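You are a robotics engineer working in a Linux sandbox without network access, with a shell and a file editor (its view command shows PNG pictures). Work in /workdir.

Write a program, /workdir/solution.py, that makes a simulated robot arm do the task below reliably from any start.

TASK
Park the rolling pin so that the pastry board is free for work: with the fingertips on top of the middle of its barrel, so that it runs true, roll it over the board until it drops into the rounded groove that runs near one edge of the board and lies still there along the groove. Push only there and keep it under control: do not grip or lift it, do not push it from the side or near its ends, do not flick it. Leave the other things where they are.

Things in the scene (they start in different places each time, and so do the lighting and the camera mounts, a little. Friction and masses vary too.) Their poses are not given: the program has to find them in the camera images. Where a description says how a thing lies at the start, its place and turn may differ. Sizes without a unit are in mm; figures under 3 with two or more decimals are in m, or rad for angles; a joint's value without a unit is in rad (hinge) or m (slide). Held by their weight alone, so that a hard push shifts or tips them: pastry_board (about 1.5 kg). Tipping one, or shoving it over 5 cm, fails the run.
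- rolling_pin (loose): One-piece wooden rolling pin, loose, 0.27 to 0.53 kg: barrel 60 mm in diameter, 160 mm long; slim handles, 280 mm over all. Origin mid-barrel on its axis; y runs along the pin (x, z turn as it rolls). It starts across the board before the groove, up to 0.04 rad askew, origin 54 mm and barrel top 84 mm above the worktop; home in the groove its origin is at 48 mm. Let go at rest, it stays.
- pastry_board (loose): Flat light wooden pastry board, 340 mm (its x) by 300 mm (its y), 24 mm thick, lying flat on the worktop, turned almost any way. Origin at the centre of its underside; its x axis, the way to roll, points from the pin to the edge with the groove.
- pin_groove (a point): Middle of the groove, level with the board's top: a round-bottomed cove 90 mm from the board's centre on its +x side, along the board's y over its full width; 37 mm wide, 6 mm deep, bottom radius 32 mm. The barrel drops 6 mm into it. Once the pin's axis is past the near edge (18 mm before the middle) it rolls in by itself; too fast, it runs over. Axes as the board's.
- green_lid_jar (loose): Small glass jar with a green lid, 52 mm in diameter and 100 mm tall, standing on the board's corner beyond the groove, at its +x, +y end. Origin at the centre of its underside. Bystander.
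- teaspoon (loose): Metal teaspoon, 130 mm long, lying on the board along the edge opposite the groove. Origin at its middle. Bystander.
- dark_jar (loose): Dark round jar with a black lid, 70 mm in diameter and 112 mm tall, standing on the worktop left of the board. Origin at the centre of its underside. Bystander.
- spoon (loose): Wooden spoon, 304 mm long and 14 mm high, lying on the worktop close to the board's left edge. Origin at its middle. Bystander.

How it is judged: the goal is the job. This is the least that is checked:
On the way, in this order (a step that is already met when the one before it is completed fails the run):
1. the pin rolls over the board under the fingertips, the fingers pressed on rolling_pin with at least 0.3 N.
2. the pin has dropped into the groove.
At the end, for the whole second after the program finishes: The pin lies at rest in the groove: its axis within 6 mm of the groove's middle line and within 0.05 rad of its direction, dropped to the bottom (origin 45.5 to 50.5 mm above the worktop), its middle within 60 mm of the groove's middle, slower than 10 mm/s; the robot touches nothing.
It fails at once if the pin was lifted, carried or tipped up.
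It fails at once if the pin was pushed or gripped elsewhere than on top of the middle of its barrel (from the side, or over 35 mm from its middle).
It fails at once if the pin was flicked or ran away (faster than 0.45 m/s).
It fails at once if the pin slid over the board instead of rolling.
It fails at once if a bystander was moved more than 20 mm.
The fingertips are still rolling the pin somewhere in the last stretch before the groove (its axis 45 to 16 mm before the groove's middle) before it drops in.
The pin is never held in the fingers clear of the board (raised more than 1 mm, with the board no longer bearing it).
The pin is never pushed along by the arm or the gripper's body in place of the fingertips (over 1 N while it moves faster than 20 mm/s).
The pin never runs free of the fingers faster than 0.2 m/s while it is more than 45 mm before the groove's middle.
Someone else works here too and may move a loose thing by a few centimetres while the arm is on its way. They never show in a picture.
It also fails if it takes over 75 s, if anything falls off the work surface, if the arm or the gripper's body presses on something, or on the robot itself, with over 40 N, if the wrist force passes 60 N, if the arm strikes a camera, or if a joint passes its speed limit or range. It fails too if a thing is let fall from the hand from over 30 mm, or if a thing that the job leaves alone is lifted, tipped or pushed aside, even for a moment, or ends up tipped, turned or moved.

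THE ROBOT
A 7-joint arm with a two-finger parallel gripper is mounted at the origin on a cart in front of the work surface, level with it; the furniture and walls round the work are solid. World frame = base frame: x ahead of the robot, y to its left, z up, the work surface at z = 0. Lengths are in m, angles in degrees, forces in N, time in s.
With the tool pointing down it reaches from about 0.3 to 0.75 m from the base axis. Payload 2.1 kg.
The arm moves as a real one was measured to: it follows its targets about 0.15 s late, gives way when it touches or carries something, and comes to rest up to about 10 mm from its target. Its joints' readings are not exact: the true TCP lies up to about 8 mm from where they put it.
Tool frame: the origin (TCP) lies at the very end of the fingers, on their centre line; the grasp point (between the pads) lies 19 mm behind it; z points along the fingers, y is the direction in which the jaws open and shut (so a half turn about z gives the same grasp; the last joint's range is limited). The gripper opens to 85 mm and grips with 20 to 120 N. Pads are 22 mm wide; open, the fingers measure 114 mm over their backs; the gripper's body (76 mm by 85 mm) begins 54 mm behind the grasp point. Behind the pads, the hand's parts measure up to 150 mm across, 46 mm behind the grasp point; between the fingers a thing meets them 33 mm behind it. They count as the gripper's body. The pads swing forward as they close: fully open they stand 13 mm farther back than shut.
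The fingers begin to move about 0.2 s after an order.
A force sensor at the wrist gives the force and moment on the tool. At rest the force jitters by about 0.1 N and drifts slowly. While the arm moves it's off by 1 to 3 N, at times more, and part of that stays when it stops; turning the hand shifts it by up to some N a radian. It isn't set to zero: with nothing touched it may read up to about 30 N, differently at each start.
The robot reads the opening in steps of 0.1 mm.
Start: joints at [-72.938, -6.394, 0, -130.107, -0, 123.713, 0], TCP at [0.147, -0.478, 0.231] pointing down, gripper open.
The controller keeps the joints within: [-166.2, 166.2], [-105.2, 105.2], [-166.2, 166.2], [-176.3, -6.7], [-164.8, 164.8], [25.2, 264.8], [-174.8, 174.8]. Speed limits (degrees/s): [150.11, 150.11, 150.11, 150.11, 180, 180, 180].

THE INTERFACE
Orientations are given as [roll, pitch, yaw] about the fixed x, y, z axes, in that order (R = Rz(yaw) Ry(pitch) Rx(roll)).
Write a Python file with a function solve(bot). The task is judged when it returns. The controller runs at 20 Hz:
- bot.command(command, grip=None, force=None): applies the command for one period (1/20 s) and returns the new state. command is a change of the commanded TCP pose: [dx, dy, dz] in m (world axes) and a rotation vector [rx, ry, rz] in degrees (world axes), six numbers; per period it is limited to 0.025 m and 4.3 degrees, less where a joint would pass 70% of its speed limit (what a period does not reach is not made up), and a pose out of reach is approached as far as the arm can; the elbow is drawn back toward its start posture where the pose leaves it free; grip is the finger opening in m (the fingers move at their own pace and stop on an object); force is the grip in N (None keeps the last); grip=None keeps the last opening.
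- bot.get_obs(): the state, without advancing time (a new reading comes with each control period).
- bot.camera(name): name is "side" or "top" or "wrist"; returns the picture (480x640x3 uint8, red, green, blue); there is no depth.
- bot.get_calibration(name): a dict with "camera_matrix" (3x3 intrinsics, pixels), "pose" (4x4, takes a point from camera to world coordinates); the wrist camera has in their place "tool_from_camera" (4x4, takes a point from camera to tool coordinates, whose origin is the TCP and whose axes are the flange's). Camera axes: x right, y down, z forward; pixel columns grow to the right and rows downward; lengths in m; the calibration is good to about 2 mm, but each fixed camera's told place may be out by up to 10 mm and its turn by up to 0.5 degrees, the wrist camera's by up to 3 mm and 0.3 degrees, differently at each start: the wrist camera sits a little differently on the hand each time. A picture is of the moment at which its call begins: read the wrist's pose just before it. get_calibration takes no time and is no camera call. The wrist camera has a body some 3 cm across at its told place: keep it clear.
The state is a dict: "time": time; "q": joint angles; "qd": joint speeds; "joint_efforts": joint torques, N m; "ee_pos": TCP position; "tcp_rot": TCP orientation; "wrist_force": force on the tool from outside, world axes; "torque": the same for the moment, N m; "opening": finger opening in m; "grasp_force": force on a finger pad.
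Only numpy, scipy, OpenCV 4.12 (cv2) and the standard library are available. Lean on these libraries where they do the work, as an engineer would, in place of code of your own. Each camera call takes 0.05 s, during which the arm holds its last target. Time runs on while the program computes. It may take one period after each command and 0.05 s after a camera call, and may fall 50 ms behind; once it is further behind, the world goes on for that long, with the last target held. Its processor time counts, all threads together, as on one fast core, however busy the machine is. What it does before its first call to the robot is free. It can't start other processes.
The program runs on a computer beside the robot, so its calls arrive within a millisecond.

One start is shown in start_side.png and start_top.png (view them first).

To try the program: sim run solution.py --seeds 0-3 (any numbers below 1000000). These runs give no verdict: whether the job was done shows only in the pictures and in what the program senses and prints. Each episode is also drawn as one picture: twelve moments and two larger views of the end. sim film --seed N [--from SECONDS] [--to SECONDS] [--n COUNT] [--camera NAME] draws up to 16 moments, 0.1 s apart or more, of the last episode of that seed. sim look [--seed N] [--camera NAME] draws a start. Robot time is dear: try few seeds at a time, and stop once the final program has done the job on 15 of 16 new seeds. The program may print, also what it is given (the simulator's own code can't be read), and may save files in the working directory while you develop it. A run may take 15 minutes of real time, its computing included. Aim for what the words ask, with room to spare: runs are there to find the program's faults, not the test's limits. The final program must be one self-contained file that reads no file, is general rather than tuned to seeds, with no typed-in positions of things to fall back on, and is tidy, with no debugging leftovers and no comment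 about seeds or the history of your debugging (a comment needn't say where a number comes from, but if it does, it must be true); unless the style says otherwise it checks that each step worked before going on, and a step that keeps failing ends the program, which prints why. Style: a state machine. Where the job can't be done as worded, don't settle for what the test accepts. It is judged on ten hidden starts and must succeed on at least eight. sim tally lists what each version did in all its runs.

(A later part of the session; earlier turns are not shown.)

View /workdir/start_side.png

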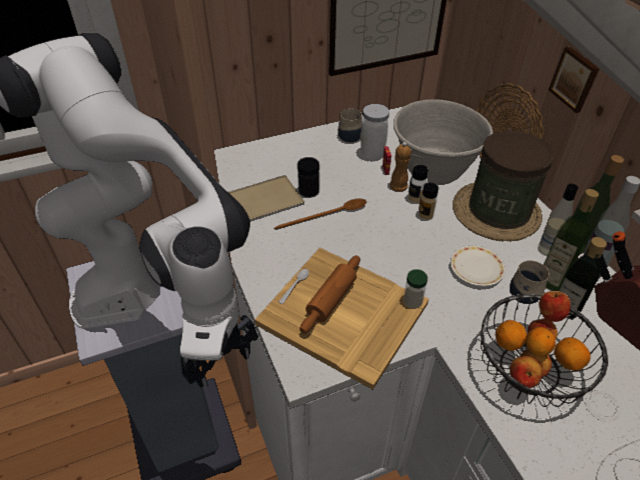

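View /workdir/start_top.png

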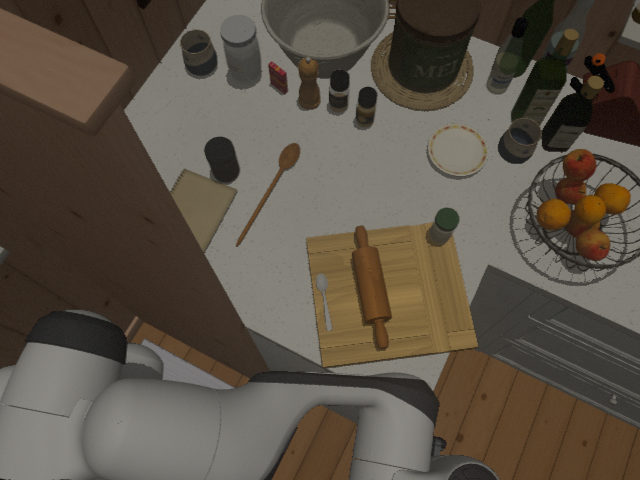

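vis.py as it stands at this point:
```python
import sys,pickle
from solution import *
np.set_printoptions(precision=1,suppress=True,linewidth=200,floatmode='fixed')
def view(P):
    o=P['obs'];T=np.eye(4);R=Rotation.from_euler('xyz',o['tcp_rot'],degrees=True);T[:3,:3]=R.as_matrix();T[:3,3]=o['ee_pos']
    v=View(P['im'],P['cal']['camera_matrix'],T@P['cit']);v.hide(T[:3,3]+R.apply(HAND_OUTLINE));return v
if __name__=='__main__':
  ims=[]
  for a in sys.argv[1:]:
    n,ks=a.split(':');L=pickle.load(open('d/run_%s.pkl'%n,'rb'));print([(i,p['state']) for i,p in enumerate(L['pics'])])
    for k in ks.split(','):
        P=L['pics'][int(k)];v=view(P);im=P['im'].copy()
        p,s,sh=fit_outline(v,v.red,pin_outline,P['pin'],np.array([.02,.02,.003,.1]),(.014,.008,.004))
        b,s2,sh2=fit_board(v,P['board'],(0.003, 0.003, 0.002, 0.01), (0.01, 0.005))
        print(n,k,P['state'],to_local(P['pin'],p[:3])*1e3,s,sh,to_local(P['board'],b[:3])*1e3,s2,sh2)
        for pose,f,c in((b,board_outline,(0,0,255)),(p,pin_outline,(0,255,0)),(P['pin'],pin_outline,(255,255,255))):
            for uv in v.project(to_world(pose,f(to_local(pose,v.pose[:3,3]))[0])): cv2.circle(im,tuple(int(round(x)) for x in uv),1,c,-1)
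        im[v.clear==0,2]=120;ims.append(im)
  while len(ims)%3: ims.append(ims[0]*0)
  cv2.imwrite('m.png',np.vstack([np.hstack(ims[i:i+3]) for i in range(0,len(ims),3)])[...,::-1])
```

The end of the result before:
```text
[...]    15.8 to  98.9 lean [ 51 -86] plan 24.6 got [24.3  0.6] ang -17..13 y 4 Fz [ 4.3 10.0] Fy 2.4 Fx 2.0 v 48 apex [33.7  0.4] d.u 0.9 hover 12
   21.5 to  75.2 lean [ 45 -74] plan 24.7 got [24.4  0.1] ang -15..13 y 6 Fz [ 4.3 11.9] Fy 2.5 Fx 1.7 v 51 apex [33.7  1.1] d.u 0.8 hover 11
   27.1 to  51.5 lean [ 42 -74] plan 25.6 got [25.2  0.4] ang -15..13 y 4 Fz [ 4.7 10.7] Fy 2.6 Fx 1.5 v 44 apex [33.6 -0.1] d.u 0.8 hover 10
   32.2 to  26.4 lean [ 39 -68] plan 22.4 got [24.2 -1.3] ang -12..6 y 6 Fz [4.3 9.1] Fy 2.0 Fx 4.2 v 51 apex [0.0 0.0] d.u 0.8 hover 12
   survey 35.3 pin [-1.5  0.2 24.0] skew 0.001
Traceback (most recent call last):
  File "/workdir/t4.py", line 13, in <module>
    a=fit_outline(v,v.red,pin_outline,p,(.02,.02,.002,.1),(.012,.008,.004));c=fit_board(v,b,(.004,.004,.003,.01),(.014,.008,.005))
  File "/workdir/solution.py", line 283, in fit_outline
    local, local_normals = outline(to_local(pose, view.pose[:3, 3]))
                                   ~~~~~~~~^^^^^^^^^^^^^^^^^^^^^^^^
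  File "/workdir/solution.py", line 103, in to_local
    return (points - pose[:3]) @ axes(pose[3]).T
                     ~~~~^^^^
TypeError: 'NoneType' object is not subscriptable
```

```bash
cd /workdir; cat > t5.py <<'E'
import glob,pickle
from vis import *
bad=n=rej=m=0
for f in sorted(glob.glob('d/run_00*.pkl')):
    L=pickle.load(open(f,'rb'));S=L['states']
    for P in L['pics']:
        if P['state']!='aim':continue
        i=[k for k,s in enumerate(S) if s[1]>P['obs']['time']]
        if not i or i[0]+1>=len(S) or S[i[0]+1][0]!='close_in':continue
        p=S[i[0]][3];v=view(P);m+=1
        rej+=fit_pin(v,p+[.002,-.002,0,0],(.012,.008,.004),.002) is None
        for dy in(-.04,-.03,-.02,.02,.03,.04):
            g=np.r_[to_world(p,[0,dy,0]),p[3]];r=fit_pin(v,g,(.012,.008,.004),.002);n+=1
            if r is not None and np.linalg.norm((r-g)[:2])<.01 and abs(to_local(p,r[:3])[1])>.012:
                bad+=1;loc,nl=pin_outline(to_local(r,v.pose[:3,3]));e,seen,found=find_edges(v,v.red,to_world(r,loc),nl@axes(r[3]),.004);y=abs(nl[:,1])>.5
                print(f,round(P['obs']['time'],1),dy,to_local(p,r[:3])*1e3,'ends seen',seen[y].sum(),'found',found[y].sum())
print('false accepts',bad,n,'false rejects',rej,m)
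E
python t5.py
```

```bash
cd /workdir; cat solution.py
```

```text
d/run_00101933.pkl 14.6 -0.03 [  0.0 -29.5  -0.3] ends seen 8 found 7
d/run_00101933.pkl 14.6 -0.02 [  0.0 -29.5  -0.3] ends seen 8 found 7
d/run_00113329.pkl 12.9 -0.04 [ -0.0 -39.7  -0.3] ends seen 8 found 7
d/run_00113329.pkl 12.9 -0.03 [  0.0 -39.8  -0.3] ends seen 8 found 7
d/run_00113329.pkl 19.3 -0.04 [  0.0 -43.6  -0.5] ends seen 8 found 8
d/run_00127628.pkl 6.6 0.02 [-1.9 27.5 -0.7] ends seen 8 found 6
d/run_00127628.pkl 6.6 0.03 [-1.9 27.5 -0.7] ends seen 8 found 6
d/run_00127628.pkl 6.7 0.02 [-0.0 28.2 -0.0] ends seen 8 found 6
d/run_00127628.pkl 6.7 0.03 [ 0.0 28.3 -0.1] ends seen 8 found 6
d/run_00127628.pkl 12.0 0.02 [ 0.0 28.6 -0.2] ends seen 8 found 5
d/run_00127628.pkl 12.0 0.03 [ 0.0 28.7 -0.3] ends seen 8 found 5
d/run_00127628.pkl 17.1 0.03 [ 0.1 30.8 -0.6] ends seen 8 found 5
d/run_00127628.pkl 17.1 0.04 [ 0.1 30.8 -0.7] ends seen 8 found 5
d/run_00127628.pkl 22.1 0.03 [ 0.1 32.5 -0.7] ends seen 8 found 5
d/run_00127628.pkl 22.1 0.04 [ 0.1 32.7 -0.8] ends seen 8 found 5
d/run_00130015.pkl 6.2 -0.04 [ -1.9 -43.0  -0.8] ends seen 8 found 7
d/run_00130015.pkl 6.2 -0.04 [  0.0 -43.0  -0.4] ends seen 8 found 7
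d/run_00130015.pkl 11.8 -0.04 [  0.0 -41.6  -0.4] ends seen 8 found 7
d/run_00130015.pkl 17.1 -0.04 [ -0.0 -42.0  -0.3] ends seen 8 found 7
d/run_00130015.pkl 22.5 -0.04 [ -0.0 -41.1  -0.1] ends seen 8 found 7
d/run_00130015.pkl 28.1 -0.04 [ -0.0 -39.5  -0.2] ends seen 8 found 7
d/run_00130015.pkl 28.1 -0.03 [ -0.0 -39.4  -0.1] ends seen 8 found 7
false accepts 22 516 false rejects 0 86
```

```text
"""Roll a rolling pin into the groove of a pastry board with the fingertips.

A finger on top of a rolling pin moves twice as fast as the pin and soon runs
off it, so the pin is rolled in short strokes: look, touch down just behind the
top, roll until just ahead of the top, lift.  The last stroke lowers it into
the groove.

A partition wall beside the board is in the way of the arm when the hand is
upright.  The hand therefore leans, by as much as each stroke needs, with the
fingers shut and the lower edge of their tips level: that edge does the rolling.

Lengths are in m, angles in rad, forces in N.  The pose of a thing is
[x, y, z, yaw]; a lean is [tilt from upright, bearing of the wrist from the tips].
"""
from collections import Counter, deque

import cv2
import numpy as np
from scipy import ndimage
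from scipy.optimize import least_squares
from scipy.spatial.transform import Rotation

# The things
BOARD_HALF = np.array([0.170, 0.150])
BOARD_TOP = 0.024
GROOVE_X, GROOVE_HALF, GROOVE_DEPTH = 0.090, 0.0185, 0.006
PIN_RADIUS, BARREL_HALF = 0.030, 0.080
JAR_RADIUS, JAR_HEIGHT = 0.026, 0.100

# The fixed partition: a slab between these x that runs left from its free end
WALL_X, WALL_END_Y = (0.241, 0.271), -0.040

# The robot
PERIOD, LAG_STEPS, TRIM_GAIN = 0.05, 3, 0.15
DH_A = (0, 0, 0, 0.0825, -0.0825, 0, 0.088)
DH_D = (0.333, 0, 0.316, 0, 0.384, 0, 0)
DH_ALPHA = np.radians([0, -90, 90, 90, -90, 90, 90])
TOOL_LENGTH = 0.281
REACH = 0.80
TIP_EDGE = np.array([0.007, 0.0, -0.004])   # axis of the tips' rounded lower edge, tool frame
TIP_RADIUS, TIP_EDGE_HALF = 0.004, 0.0065
ARM_SPHERES = [                             # link index, centre, radius
    (2, (0.0825, 0.06, 0), 0.058), (2, (0, 0, -0.06), 0.060),
    (3, (0, 0, 0), 0.060), (3, (-0.0825, 0.095, 0), 0.058), (4, (0, 0, -0.22), 0.057),
    *[(4, (0, 0.045 + 0.03 * s, 0.18 * (s - 1)), 0.048 + 0.006 * s) for s in np.linspace(0, 1, 7)],
    (5, (0, 0, 0), 0.060), (5, (0.088, 0, 0), 0.070)]
HAND_SPHERES = np.array(                    # centre in the tool frame, radius
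    [(0, 0, -0.010, 0.016), (0, 0, -0.040, 0.030)]
    + [(0, y, -back, 0.024) for y in (-0.045, 0.045) for back in (0.07, 0.10)]
    + [(0, 0, -back, 0.047) for back in (0.105, 0.13, 0.16)]
    + [(0.04, 0.04, -0.195, 0.045), (0, 0, -0.21, 0.060), (0, 0, -0.27, 0.070)])
HAND_HALF_OUTLINE = np.array([              # what the shut hand hides from the camera, tool frame
    (-0.0125, 0.009, 0.001), (-0.0125, 0.016, -0.009), (-0.0145, 0.017, -0.038),
    (-0.0145, 0.029, -0.042), (-0.0145, 0.064, -0.085), (-0.0145, 0.064, -0.100)])
HAND_OUTLINE = np.vstack([HAND_HALF_OUTLINE, HAND_HALF_OUTLINE[::-1] * [1, -1, 1]])

# Vision
BOARD_GRID = 0.008
SURVEY_RANGE = 0.46

# Planning
TILTS = np.radians(np.arange(0, 58, 3))
BEARINGS = np.radians(np.arange(-152, -49, 6))
LEANS = np.stack(np.meshgrid(TILTS, BEARINGS, indexing="ij"), -1)
LEAST_TILT = np.radians(20)                 # keeps the contact on the tips' edge
WANTED_CLEARANCE, TIGHT_CLEARANCE = 0.018, 0.007
DETOUR = np.array([-0.06, -0.08, 0.06])     # toward open space, to change the lean there
DETOUR_COST = 25
ROUTE_STEPS = 21
TURN_COST = 0.15 * np.hypot(*np.mgrid[-1:2, -1:2])

# Rolling
CONTACT_RADIUS = PIN_RADIUS + TIP_RADIUS    # from the pin's axis to the axis of the tips' edge
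CONTACT_ANGLE = np.radians(18)              # how far from the pin's top a stroke may reach
FIRST_ANGLE = np.radians(13)                # the same before a touch has corrected the camera
HOVER = 0.016                               # height of the tips above the pin between strokes
STAND_OFF = np.array([-0.005, -0.024])      # toward the wrist, so that the hand hides less of the pin
TOUCH_SPEED, ROLL_SPEED, CREEP_SPEED = 0.016, 0.040, 0.010
ROLL_ACCELERATION, BRAKING_TIME = 0.10, 0.15
TOUCH_FORCE, PRESS_FORCE, FORCE_LIMIT = 2.5, 9.0, 25.0
PRESS_GAIN, SIDE_GAIN = 1.0e-4, 1.8e-4      # m per N and period
SIDE_COMPLIANCE = 5e-4                      # m per N
STAGING = 0.025                             # the last stroke starts this far before the groove
MAX_TRIES, TIME_LIMIT = 4, 71.0

UP = np.array([0.0, 0.0, 1.0])


class Failure(Exception):
    """The job cannot go on."""


def axes(yaw):
    """Rows: the x, y and z axes of a frame turned by yaw."""
    return Rotation.from_euler("z", yaw).as_matrix().T


def to_world(pose, points):
    return pose[:3] + np.asarray(points) @ axes(pose[3])


def to_local(pose, points):
    return (points - pose[:3]) @ axes(pose[3]).T


def lean_rotation(lean):
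    """Tool orientation for one lean or a list of them; the jaw axis stays level."""
    return Rotation.from_euler("ZY", np.flip(lean, -1)) * Rotation.from_euler("x", np.pi)


def ease(steps):
    """Smooth progress from 0 (left out) to 1."""
    return (1 - np.cos(np.linspace(0, np.pi, max(int(steps), 2) + 1)[1:])) / 2


# --------------------------------------------------------------------- vision

class View:
    """A picture as two colour ratios that shadows hardly change.

    `red` tells the pin from the board, `yellow` the board from the worktop.
    """

    def __init__(self, picture, matrix, pose):
        self.matrix, self.pose = matrix, pose
        log = np.log(cv2.GaussianBlur(picture.astype(np.float32), (0, 0), 0.8) + 3)
        self.red = log[..., 0] - log[..., 1]
        self.yellow = log[..., 1] - log[..., 2]
        self.clear = np.ones(picture.shape[:2], np.float32)

    def project(self, points):
        rays = (points - self.pose[:3, 3]) @ self.pose[:3, :3] @ self.matrix.T
        return rays[..., :2] / rays[..., 2:]

    def hide(self, outline):
        cv2.fillPoly(self.clear, [self.project(outline).astype(np.int32)], 0)

    def sample(self, channel, points):
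        """Values at a 2-D array of world points, and whether each is in sight."""
        pixels = self.project(points).astype(np.float32)
        values = cv2.remap(channel, pixels, None, cv2.INTER_LINEAR, borderMode=cv2.BORDER_REPLICATE)
        return values, cv2.remap(self.clear, pixels, None, cv2.INTER_NEAREST) > 0


def level_grid(half_x, half_y, step):
    nx, ny = round(half_x / step), round(half_y / step)
    x, y = np.meshgrid(np.arange(-nx, nx + 1) * step, np.arange(-ny, ny + 1) * step)
    return np.stack([x, y, np.zeros_like(x)], -1)


def best_match(values, inside, outside):
    """Index and height of the greatest contrast between two masks slid over values."""
    kernel = inside / inside.sum() - outside / outside.sum()
    contrast = cv2.filter2D(values, -1, kernel.astype(np.float32), borderType=cv2.BORDER_REPLICATE)
    index = np.unravel_index(contrast.argmax(), contrast.shape)
    return index, contrast[index]


def find_jar(view, near):
    """Centre of the green lid within a few cm of a point at its height, or None."""
    points = near + level_grid(0.09, 0.09, 0.003)
    red, seen = view.sample(view.red, points)
    radius = np.linalg.norm(level_grid(0.036, 0.036, 0.003), axis=-1)
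    green = np.clip(-red / 0.15, 0, 1) * seen
    index, contrast = best_match(green, radius < JAR_RADIUS, radius > JAR_RADIUS)
    return points[index] if contrast > 0.4 else None


def match_board(view, points, yaws):
    """Rough pose of the board among a grid of places and some yaws, or None."""
    band = 0.03
    yellow, seen = view.sample(view.yellow, points)
    seen &= np.linalg.norm(points, axis=-1) < REACH + 0.1
    yellow = np.where(seen, np.clip(yellow, 0, 0.7), np.float32(0.35))
    window, found = level_grid(0.27, 0.27, BOARD_GRID), []
    for yaw in yaws:
        beyond = (np.abs(window @ axes(yaw)[:2].T) - BOARD_HALF).max(-1)
        index, contrast = best_match(yellow, (beyond < 0) & (beyond > -band), (beyond > 0) & (beyond < band))
        found.append((contrast, np.r_[points[index], yaw]))
    contrast, board = max(found, key=lambda item: item[0])
    return board if contrast > 0.15 else None


def find_board(view):
    """Rough pose of the board and the jar's lid anywhere within reach, or None."""
    points = level_grid(REACH / 2 + 0.1, REACH, BOARD_GRID) + [REACH / 2 + 0.1, 0, BOARD_TOP]
    board = match_board(view, points, np.radians(np.arange(0, 180, 3)))
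    if board is None:
        return None
    for half_turn in (0, np.pi):            # the jar marks the end with the groove
        turned = board + [0, 0, 0, half_turn]
        jar = find_jar(view, to_world(turned, [*(BOARD_HALF - JAR_RADIUS), JAR_HEIGHT]))
        if jar is not None:
            return turned, jar
    return None


def find_pin(view, board):
    """Rough pose of the pin anywhere on the board, or None."""
    points = to_world(board, level_grid(0.2, 0.18, 0.003) + PIN_RADIUS * UP)
    red, seen = view.sample(view.red, points)
    plain = np.median(red[20:-20, 20:-20])
    red = np.where(seen, np.maximum(red, plain), plain).astype(np.float32)
    window = np.abs(level_grid(0.048, 0.099, 0.003))
    barrel = (window[..., 0] < PIN_RADIUS) & (window[..., 1] < BARREL_HALF)
    index, contrast = best_match(red, barrel, ~barrel)
    if contrast < 0.06:
        return None
    in_groove = abs(to_local(board, points[index])[0] - GROOVE_X) < 0.012
    return np.r_[points[index] - in_groove * GROOVE_DEPTH * UP, board[3]]


def board_outline(eye):
    """Points and outward normals of the board's silhouette seen from eye, in its frame."""
    points, normals = [], []
    for axis in (0, 1):
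        for sign in (-1, 1):
            normal = sign * np.eye(3)[axis]
            for along in np.linspace(-0.92, 0.92, 30) * BOARD_HALF[1 - axis]:
                if axis == 1 and abs(along - GROOVE_X) < GROOVE_HALF + 0.004:
                    continue
                side_in_sight = eye @ normal > BOARD_HALF[axis]
                points.append(normal * BOARD_HALF[axis] + along * np.eye(3)[1 - axis]
                              - side_in_sight * BOARD_TOP * UP)
                normals.append(normal)
    return np.array(points), np.array(normals)


def pin_outline(eye):
    """Points and outward normals of the barrel's silhouette seen from eye, in its frame."""
    def radial(angle):
        return np.array([np.sin(angle), 0, np.cos(angle)])

    facing = np.arctan2(eye[0], eye[2])
    grazing = np.arccos(PIN_RADIUS / np.hypot(eye[0], eye[2]))
    along = np.array([0.0, 1.0, 0.0])
    points, normals = [], []
    for sign in (-1, 1):
        normal = radial(facing + sign * grazing)
        for y in np.linspace(-0.9, 0.9, 30) * BARREL_HALF:
            points.append(PIN_RADIUS * normal + y * along)
            normals.append(normal)
        end_in_sight = sign * eye[1] > BARREL_HALF
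        for angle in np.radians([-60, -54, -48, -42, 42, 48, 54, 60]):
            points.append(PIN_RADIUS * radial(facing + angle + end_in_sight * np.pi) + sign * BARREL_HALF * along)
            normals.append(sign * along)
    return np.array(points), np.array(normals)


def tips_outline(eye):
    """Points and outward normals of the shut pads' end on the camera's side, tool frame."""
    corner = TIP_EDGE * [-1, 1, 1]
    normal = np.cross(corner - eye, [0, 1, 0])
    x, _, z = corner + TIP_RADIUS * normal / np.linalg.norm(normal)
    end = [((x, y, z), (-1, 0, 0)) for y in np.linspace(-0.7, 0.7, 8) * TIP_EDGE_HALF]
    sides = [((x, sign * TIP_EDGE_HALF, z - back), (0, sign, 0))
             for sign in (-1, 1) for back in np.linspace(0.002, 0.005, 4)]
    points, normals = zip(*end, *sides)
    return np.array(points), np.array(normals, float)


def find_edges(view, channel, points, normals, reach):
    """Pixels at which the channel drops most across an outline, and which were found."""
    shifts = np.linspace(-reach, reach, 61)
    profile, seen = view.sample(channel, points[:, None] + shifts[:, None] * normals[:, None])
    width = 0.0012 / (shifts[1] - shifts[0])
    drop = -ndimage.gaussian_filter1d(profile, width, axis=1, order=1, mode="nearest") * width * np.sqrt(2 * np.pi)
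    seen = ndimage.minimum_filter1d(seen, 2 * round(1.5 * width) + 1, axis=1)
    drop[~seen] = 0
    edges = points + shifts[drop.argmax(axis=1), None] * normals
    in_sight = seen[:, np.abs(shifts) <= 0.4 * reach].all(axis=1)
    return view.project(edges), in_sight, in_sight & (drop.max(axis=1) > 0.08)


def fit_outline(view, channel, outline, guess, spread, reaches):
    """Pose near a guess that lays an outline on the picture's edges.

    Returns the pose, the number of outline points in sight and the share of them
    that fit, taken among those facing along x or along y, whichever is worse.
    """
    pose = guess
    for reach in reaches:
        local, local_normals = outline(to_local(pose, view.pose[:3, 3]))
        points, normals = to_world(pose, local), local_normals @ axes(pose[3])
        edges, seen, found = find_edges(view, channel, points, normals, reach)
        across = view.project(points + 0.001 * normals) - view.project(points)
        across /= np.linalg.norm(across, axis=1, keepdims=True)

        def misses(trial):
            return ((view.project(to_world(trial, local)) - edges) * across).sum(axis=1)[found]

        def residuals(trial):               # stray edges count for little
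            scale = reach / 0.003
            return np.r_[scale * np.arctan(misses(trial) / scale), (trial - guess) / spread]

        pose = least_squares(residuals, pose, x_scale=spread, ftol=1e-4).x
    fits = found.copy()
    fits[found] = np.abs(misses(pose)) < 3.5
    faces_y = np.abs(local_normals[:, 1]) > 0.5
    shares = [fits[group].mean() for group in (seen & faces_y, seen & ~faces_y) if group.sum() >= 4]
    return pose, seen.sum(), min(shares, default=0)


def fit_board(view, guess, spread, reaches):
    return fit_outline(view, np.minimum(view.yellow, 0.55), board_outline, guess, spread, reaches)


def locate_board(view, last):
    """Pose of the board within several cm of where it last was, or None."""
    rough = match_board(view, last[:3] + level_grid(0.34, 0.34, BOARD_GRID), last[3] + np.radians(np.arange(-24, 25, 3)))
    if rough is None:
        return None
    board, seen, share = fit_board(view, rough, (0.02, 0.02, 0.005, 0.1), (0.018, 0.01, 0.006))
    return board if seen >= 40 and share > 0.6 else None


def fit_pin(view, guess, reaches, height_spread=1e-4):
    """Pose of the pin near a guess, or None."""
    pose, seen, share = fit_outline(view, view.red, pin_outline, guess, (0.02, 0.02, height_spread, 0.1), reaches)
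    return pose if seen >= 16 and share > 0.55 else None


# ------------------------------------------------------------------- planning

def link_frames(joints):
    """Frames of the seven links for each row of joint angles."""
    frame, frames = np.eye(4), []
    for angle, a, d, alpha in zip(joints.T, DH_A, DH_D, DH_ALPHA):
        cos, sin = np.cos(alpha), np.sin(alpha)
        turn = np.tile(np.eye(4), (len(angle), 1, 1))
        turn[:, 0, 0] = turn[:, 1, 1] = np.cos(angle)
        turn[:, 1, 0] = np.sin(angle)
        turn[:, 0, 1] = -turn[:, 1, 0]
        frame = frame @ np.array([[1, 0, 0, a], [0, cos, -sin, -d * sin], [0, sin, cos, d * cos], [0, 0, 0, 1]]) @ turn
< truncated lines 335-466 >
...ef __init__(self, pin, to_groove, lean, contact_angle):
        self.pin, self.to_groove, self.lean = pin, to_groove, lean
        self.flat = TIP_EDGE_HALF * abs(np.sin(lean[1] - pin[3]))
        self.most = self.flat + CONTACT_RADIUS * contact_angle
        staging = max(STAGING, 2 * self.most - 0.003)
        self.last = to_groove < staging + 0.005
        if self.last:
            self.length = to_groove - 0.004
        else:
            count = np.ceil((to_groove - staging - 0.002) / (2 * self.most))
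            self.length = (to_groove - staging) / count
        self.first_phase = -min(self.length / 2, self.most)

    def tips(self, phase, travel=0.0):
        """Where the tips' edge is at a phase, once the pin has rolled `travel`."""
        on_flat = np.clip(phase, -self.flat, self.flat)
        angle = (phase - on_flat) / CONTACT_RADIUS
        past_edge = np.clip(travel + GROOVE_HALF - self.to_groove, 0, GROOVE_HALF)
        sunk = GROOVE_DEPTH * (past_edge / GROOVE_HALF) ** 2
        ahead, above = on_flat + CONTACT_RADIUS * np.sin(angle), CONTACT_RADIUS * np.cos(angle)
        return to_world(self.pin, [travel + ahead, 0, above - sunk])

    def cut_short(self, jar):
        """Where room runs out, end the last stroke early, but with the pin over the groove's edge."""
        for length in np.linspace(self.length, self.to_groove - 0.011, 5):
            end = self.tips(self.first_phase + length, length)
            if clearance(end, jar)[lean_index(self.lean)] > TIGHT_CLEARANCE:
                break
        self.length = length

    def phase_at(self, tips):
        ahead = to_local(self.pin, tips)[0]
        on_flat = np.clip(ahead, -self.flat, self.flat)
        return on_flat + CONTACT_RADIUS * np.arcsin(np.clip((ahead - on_flat) / CONTACT_RADIUS, -1, 1))


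# ------------------------------------------------------------------------ arm

class Arm:
    """Steers the tips' edge; an integral trim takes out the arm's standing error."""

    def __init__(self, bot):
        self.bot, self.state = bot, bot.get_obs()
        calibration = bot.get_calibration("wrist")
        self.matrix = calibration["camera_matrix"]
        self.camera_in_tool = np.array(calibration["tool_from_camera"])
        self.lean = np.array([0.0, np.radians(self.state["tcp_rot"][2])])
        self.commanded = np.array(self.state["ee_pos"]), self.rotation
        self.goals = deque([self.tips] * LAG_STEPS, LAG_STEPS)
        self.trim, self.force_zero = np.zeros(3), np.zeros(3)

    @property
    def rotation(self):
        return Rotation.from_euler("xyz", self.state["tcp_rot"], degrees=True)

    @property
    def tips(self):
        return self.state["ee_pos"] + self.rotation.apply(TIP_EDGE)

    @property
    def force(self):
        return self.state["wrist_force"] - self.force_zero

    def step(self, goal, gain=TRIM_GAIN):
        """One period toward a goal for the tips' edge; the trim gain is a number or a matrix."""
        self.trim = np.clip(self.trim + np.dot(gain, self.goals[0] - self.tips), -0.02, 0.02)
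        self.goals.append(goal)
        rotation = lean_rotation(self.lean)
        tcp = goal + self.trim - rotation.apply(TIP_EDGE)
        turn = (rotation * self.commanded[1].inv()).as_rotvec(degrees=True)
        self.state = self.bot.command(np.r_[tcp - self.commanded[0], turn], grip=0.0, force=20)
        self.commanded = tcp, rotation
        if wall_clearance(np.radians([self.state["q"]]))[0] < -0.006:
            raise Failure("the arm has come up against the partition")

    def follow(self, route):
        """Move along rows of [x, y, z, tilt, bearing]."""
        moves = np.diff(route, axis=0)
        seconds = np.hypot(np.linalg.norm(moves[:, :3], axis=1) / 0.18, np.linalg.norm(moves[:, 3:], axis=1) / 0.55)
        clock = np.r_[0, np.cumsum(seconds + 1e-6)]
        gain = 0.1 if clock[-1] < 0.5 else 0.02
        for progress in ease((clock[-1] + 0.45) / PERIOD):
            row = np.array([np.interp(progress * clock[-1], clock, column) for column in route.T])
            self.lean = row[3:]
            self.step(row[:3], gain)

    def rise(self, height):
        """Go straight up from where the tips are, relaxing most of the arm's level pull."""
        start = np.r_[self.tips[:2], self.goals[-1][2]]
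        self.trim[:2] = 0.4 * (self.goals[-1] + self.trim - start)[:2]
        self.goals.extend([start] * LAG_STEPS)
        for progress in ease(11):
            self.step(start + progress * (height - start[2]) * UP, gain=0)
        self.settle(0.008)

    def settle(self, tolerance, most_steps=16):
        for count in range(most_steps):
            self.step(self.goals[-1])
            if count >= LAG_STEPS and np.linalg.norm(self.goals[-1] - self.tips) < tolerance:
                break

    def calibrate(self):
        """Correct the camera's told place by where it shows the tips against wood."""
        view = View(self.bot.camera("wrist"), self.matrix, self.camera_in_tool)
        shift, _, share = fit_outline(view, -np.minimum(view.yellow, 0.5), tips_outline, np.zeros(4),
                                      (0.01, 0.01, 1e-5, 1e-5), (0.006, 0.004, 0.003))
        trusted = share > 0.8 and np.linalg.norm(shift[:2]) < 0.007
        if trusted:
            self.camera_in_tool[:2, 3] -= shift[:2]
        return trusted

    def correct_depth(self, height_error):
        """Move the camera's place along its line to the tips, so that things come out that much higher.

        Returns the shift in world axes.
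        """
        line = self.camera_in_tool[:3, 3] - TIP_EDGE
        shift = line * height_error / self.rotation.apply(line)[2]
        self.camera_in_tool[:3, 3] += shift
        return self.rotation.apply(shift)

    def look(self):
        self.state = self.bot.get_obs()
        tool = np.eye(4)
        tool[:3, :3], tool[:3, 3] = self.rotation.as_matrix(), self.state["ee_pos"]
        view = View(self.bot.camera("wrist"), self.matrix, tool @ self.camera_in_tool)
        view.hide(tool[:3, 3] + self.rotation.apply(HAND_OUTLINE))
        return view


# -------------------------------------------------------------- state machine

class Job:
    """Each state is a method that returns the next state, or None when the job is done."""

    def __init__(self, bot):
        self.bot, self.arm = bot, Arm(bot)
        self.board = self.pin = self.jar_on_board = self.stroke = None
        self.calibrated = self.touched = False
        self.tries = Counter()

    def run(self):
        state = self.find
        while state:
            if self.bot.get_obs()["time"] > TIME_LIMIT:
                raise Failure("out of time")
            state = state()

    def retry(self, state, reason):
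        self.tries[reason] += 1
        if self.tries[reason] >= MAX_TRIES:
            raise Failure(f"{reason} ({MAX_TRIES} tries)")
        print(f"{reason}: trying again")
        return state

    @property
    def jar(self):
        return to_world(self.board, self.jar_on_board)

    def to_groove(self):
        return GROOVE_X - to_local(self.board, self.pin[:3])[0]

    def hover_height(self):
        return self.board[2] + PIN_RADIUS + CONTACT_RADIUS + HOVER

    def travel(self, goal, goal_cost):
        route, least = plan_route(self.arm.goals[-1], self.arm.lean, goal, goal_cost, self.jar)
        if least < -0.003:
            raise Failure("there is no way to the pin past the partition and the jar")
        self.arm.follow(route)

    def raise_tips(self):
        self.arm.rise(self.hover_height())

    def find(self):
        """Find the board and its groove end with a fixed camera."""
        for name in ("top", "side"):
            calibration = self.bot.get_calibration(name)
            found = find_board(View(self.bot.camera(name), calibration["camera_matrix"], calibration["pose"]))
            if found:
                self.board, self.jar_on_board = found[0], to_local(*found)
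                return self.survey
        return self.retry(self.find, "the fixed cameras do not show the board with its jar")

    def survey(self):
        """Measure the board, the jar and the pin with the wrist camera from above."""
        self.travel(*survey_goal(self.board, self.jar, self.arm.camera_in_tool))
        self.arm.settle(0.01)
        view = self.arm.look()
        board = locate_board(view, self.board)
        if board is None:
            return self.retry(self.find, "the wrist camera does not show the board")
        self.board = board
        jar = find_jar(view, self.jar)
        if jar is not None:
            self.jar_on_board = to_local(board, jar)
        rough = find_pin(view, board)
        self.pin = None if rough is None else fit_pin(view, rough, (0.02, 0.01, 0.005))
        if self.pin is None:
            return self.retry(self.survey, "the wrist camera does not show the pin")
        return self.hover if self.to_groove() > GROOVE_HALF - 0.005 else self.confirm

    def hover(self):
        """Bring the tips near the pin, leaning as the coming stroke needs."""
        goal = np.r_[self.pin[:2] + STAND_OFF, self.hover_height()]
        self.travel(goal, stroke_cost(self.pin, self.to_groove(), self.jar))
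        self.arm.settle(0.008)
        return self.aim

    def aim(self):
        """Measure the pin from close by and lay out the stroke."""
        self.calibrated = self.calibrated or self.arm.calibrate()
        view = self.arm.look()
        board, seen, share = fit_board(view, self.board, (0.004, 0.004, 0.003, 0.01), (0.014, 0.008, 0.005))
        expected = np.r_[to_world(board, [*to_local(self.board, self.pin[:3])[:2], PIN_RADIUS]), self.pin[3]]
        pin = fit_pin(view, expected, (0.012, 0.008, 0.004), height_spread=0.002)
        if pin is None or np.linalg.norm((pin - expected)[:2]) > 0.010 or (seen > 20 and share < 0.4):
            return self.retry(self.survey, "the pin or the board is not where it was")
        self.pin, self.board = pin, board
        if self.to_groove() < GROOVE_HALF - 0.005:
            return self.survey
        self.stroke = Stroke(self.pin, self.to_groove(), self.arm.lean, CONTACT_ANGLE if self.touched else FIRST_ANGLE)
        if self.stroke.last:
            self.stroke.cut_short(self.jar)
        return self.close_in

    def close_in(self):
        """Bring the tips over the stroke's start and see that the pin is still there."""
        arm = self.arm
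        start, end = arm.goals[-1], np.r_[self.stroke.tips(self.stroke.first_phase)[:2], self.hover_height()]
        for progress in ease(6 + np.linalg.norm(end - start) / 0.004):
            arm.step(start + progress * (end - start), 0.6 * TRIM_GAIN)
        arm.settle(0.0025, 10)
        view = arm.look()
        pin, seen, share = fit_outline(view, view.red, pin_outline, self.pin, (0.003, 0.003, 0.001, 0.01), (0.006, 0.004))
        if seen >= 10 and (share < 0.5 or abs(to_local(self.pin, pin[:3])[0]) > 0.004):
            self.raise_tips()
            return self.retry(self.survey, "the pin has moved under the hand")
        return self.touch

    def touch(self):
        """Lower the tips until they press on the barrel; the height they find corrects the camera."""
        arm, stroke = self.arm, self.stroke
        contact, sideways = stroke.tips(stroke.first_phase), axes(stroke.pin[3])[1]
        gain = TRIM_GAIN * (np.eye(3) - np.outer(sideways, sideways))   # no pull along the pin's axis
        arm.force_zero = np.array(arm.state["wrist_force"])
        while arm.force[2] < TOUCH_FORCE:
            if arm.tips[2] < contact[2] - 0.006 or arm.goals[-1][2] < contact[2] - 0.015:
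                self.raise_tips()
                return self.retry(self.survey, "the tips did not meet the pin")
            speed = max(TOUCH_SPEED, 3 * (arm.goals[-1][2] - contact[2] - 0.003))
            arm.step(arm.goals[-1] - speed * PERIOD * UP, gain)
        height_error = (arm.tips - stroke.tips(stroke.phase_at(arm.tips)))[2]
        if abs(height_error) > 0.006 or abs(stroke.phase_at(arm.tips)) > stroke.most + 0.005:
            self.raise_tips()
            return self.retry(self.survey, "the tips met something other than the pin's top")
        shift = np.r_[arm.correct_depth(height_error), 0]
        self.board, stroke.pin, self.touched = self.board + shift, stroke.pin + shift, True
        return self.roll

    def roll(self):
        """Roll the pin one stroke: steady force downward, none along its axis, so that it cannot skid."""
        arm, stroke = self.arm, self.stroke
        phase = stroke.phase_at(arm.tips)
        length = min(stroke.length, stroke.most - phase)
        path = np.array([stroke.tips(phase + travel, travel) for travel in np.linspace(0, length, 20)])
        ahead, (forward, sideways, _) = to_local(stroke.pin, path)[:, 0], axes(stroke.pin[3])
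        base, speed, deadline = arm.goals[-1] - path[0, 2] * UP, 0.0, arm.state["time"] + 4
        while (soon := to_local(stroke.pin, arm.tips)[0] + speed * BRAKING_TIME) < ahead[-1] - 0.001:
            if np.linalg.norm(arm.force) > FORCE_LIMIT or arm.state["time"] > deadline:
                self.raise_tips()
                return self.retry(self.survey, "the pin resists")
            speed = min(speed + ROLL_ACCELERATION * PERIOD, ROLL_SPEED, CREEP_SPEED + 3 * (ahead[-1] - soon))
            side_force = (arm.force @ sideways) * sideways
            give = SIDE_GAIN * side_force + PRESS_GAIN * (arm.force[2] - PRESS_FORCE) * UP
            base = base + speed * PERIOD * forward + give
            arm.step(base + SIDE_COMPLIANCE * side_force + np.interp(soon, ahead, path[:, 2]) * UP, gain=0)
        self.pin = np.r_[to_world(stroke.pin, [length, 0, 0]), stroke.pin[3]]
        return self.lift

    def lift(self):
        """Let go of the pin straight upward."""
        self.raise_tips()
        if self.arm.force[2] > PRESS_FORCE - 2:
            raise Failure("the hand still touches something after lifting")
        return self.survey if self.stroke.last else self.hover

    def confirm(self):
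        """Check that the pin lies still along the groove."""
        poses = []
        for _ in range(3):
            for _ in range(3):
                self.arm.step(self.arm.goals[-1], gain=0)
            poses.append(fit_pin(self.arm.look(), self.pin, (0.01, 0.005)))
        if any(pose is None for pose in poses) or np.ptp(poses, axis=0)[:2].max() > 0.0015:
            return self.retry(self.survey, "the pin does not lie still")
        self.pin = poses[-1]
        off, askew = self.to_groove(), self.pin[3] - self.board[3]
        if abs(off) > 0.005 or abs(askew) > 0.04:
            return self.retry(self.survey, "the pin does not lie along the groove's middle")
        print(f"pin parked, {1000 * off:.1f} mm and {askew:.3f} rad off the groove's middle line")
        return None


def solve(bot):
    try:
        Job(bot).run()
    except Failure as failure:
        print(f"stopped: {failure}")
```

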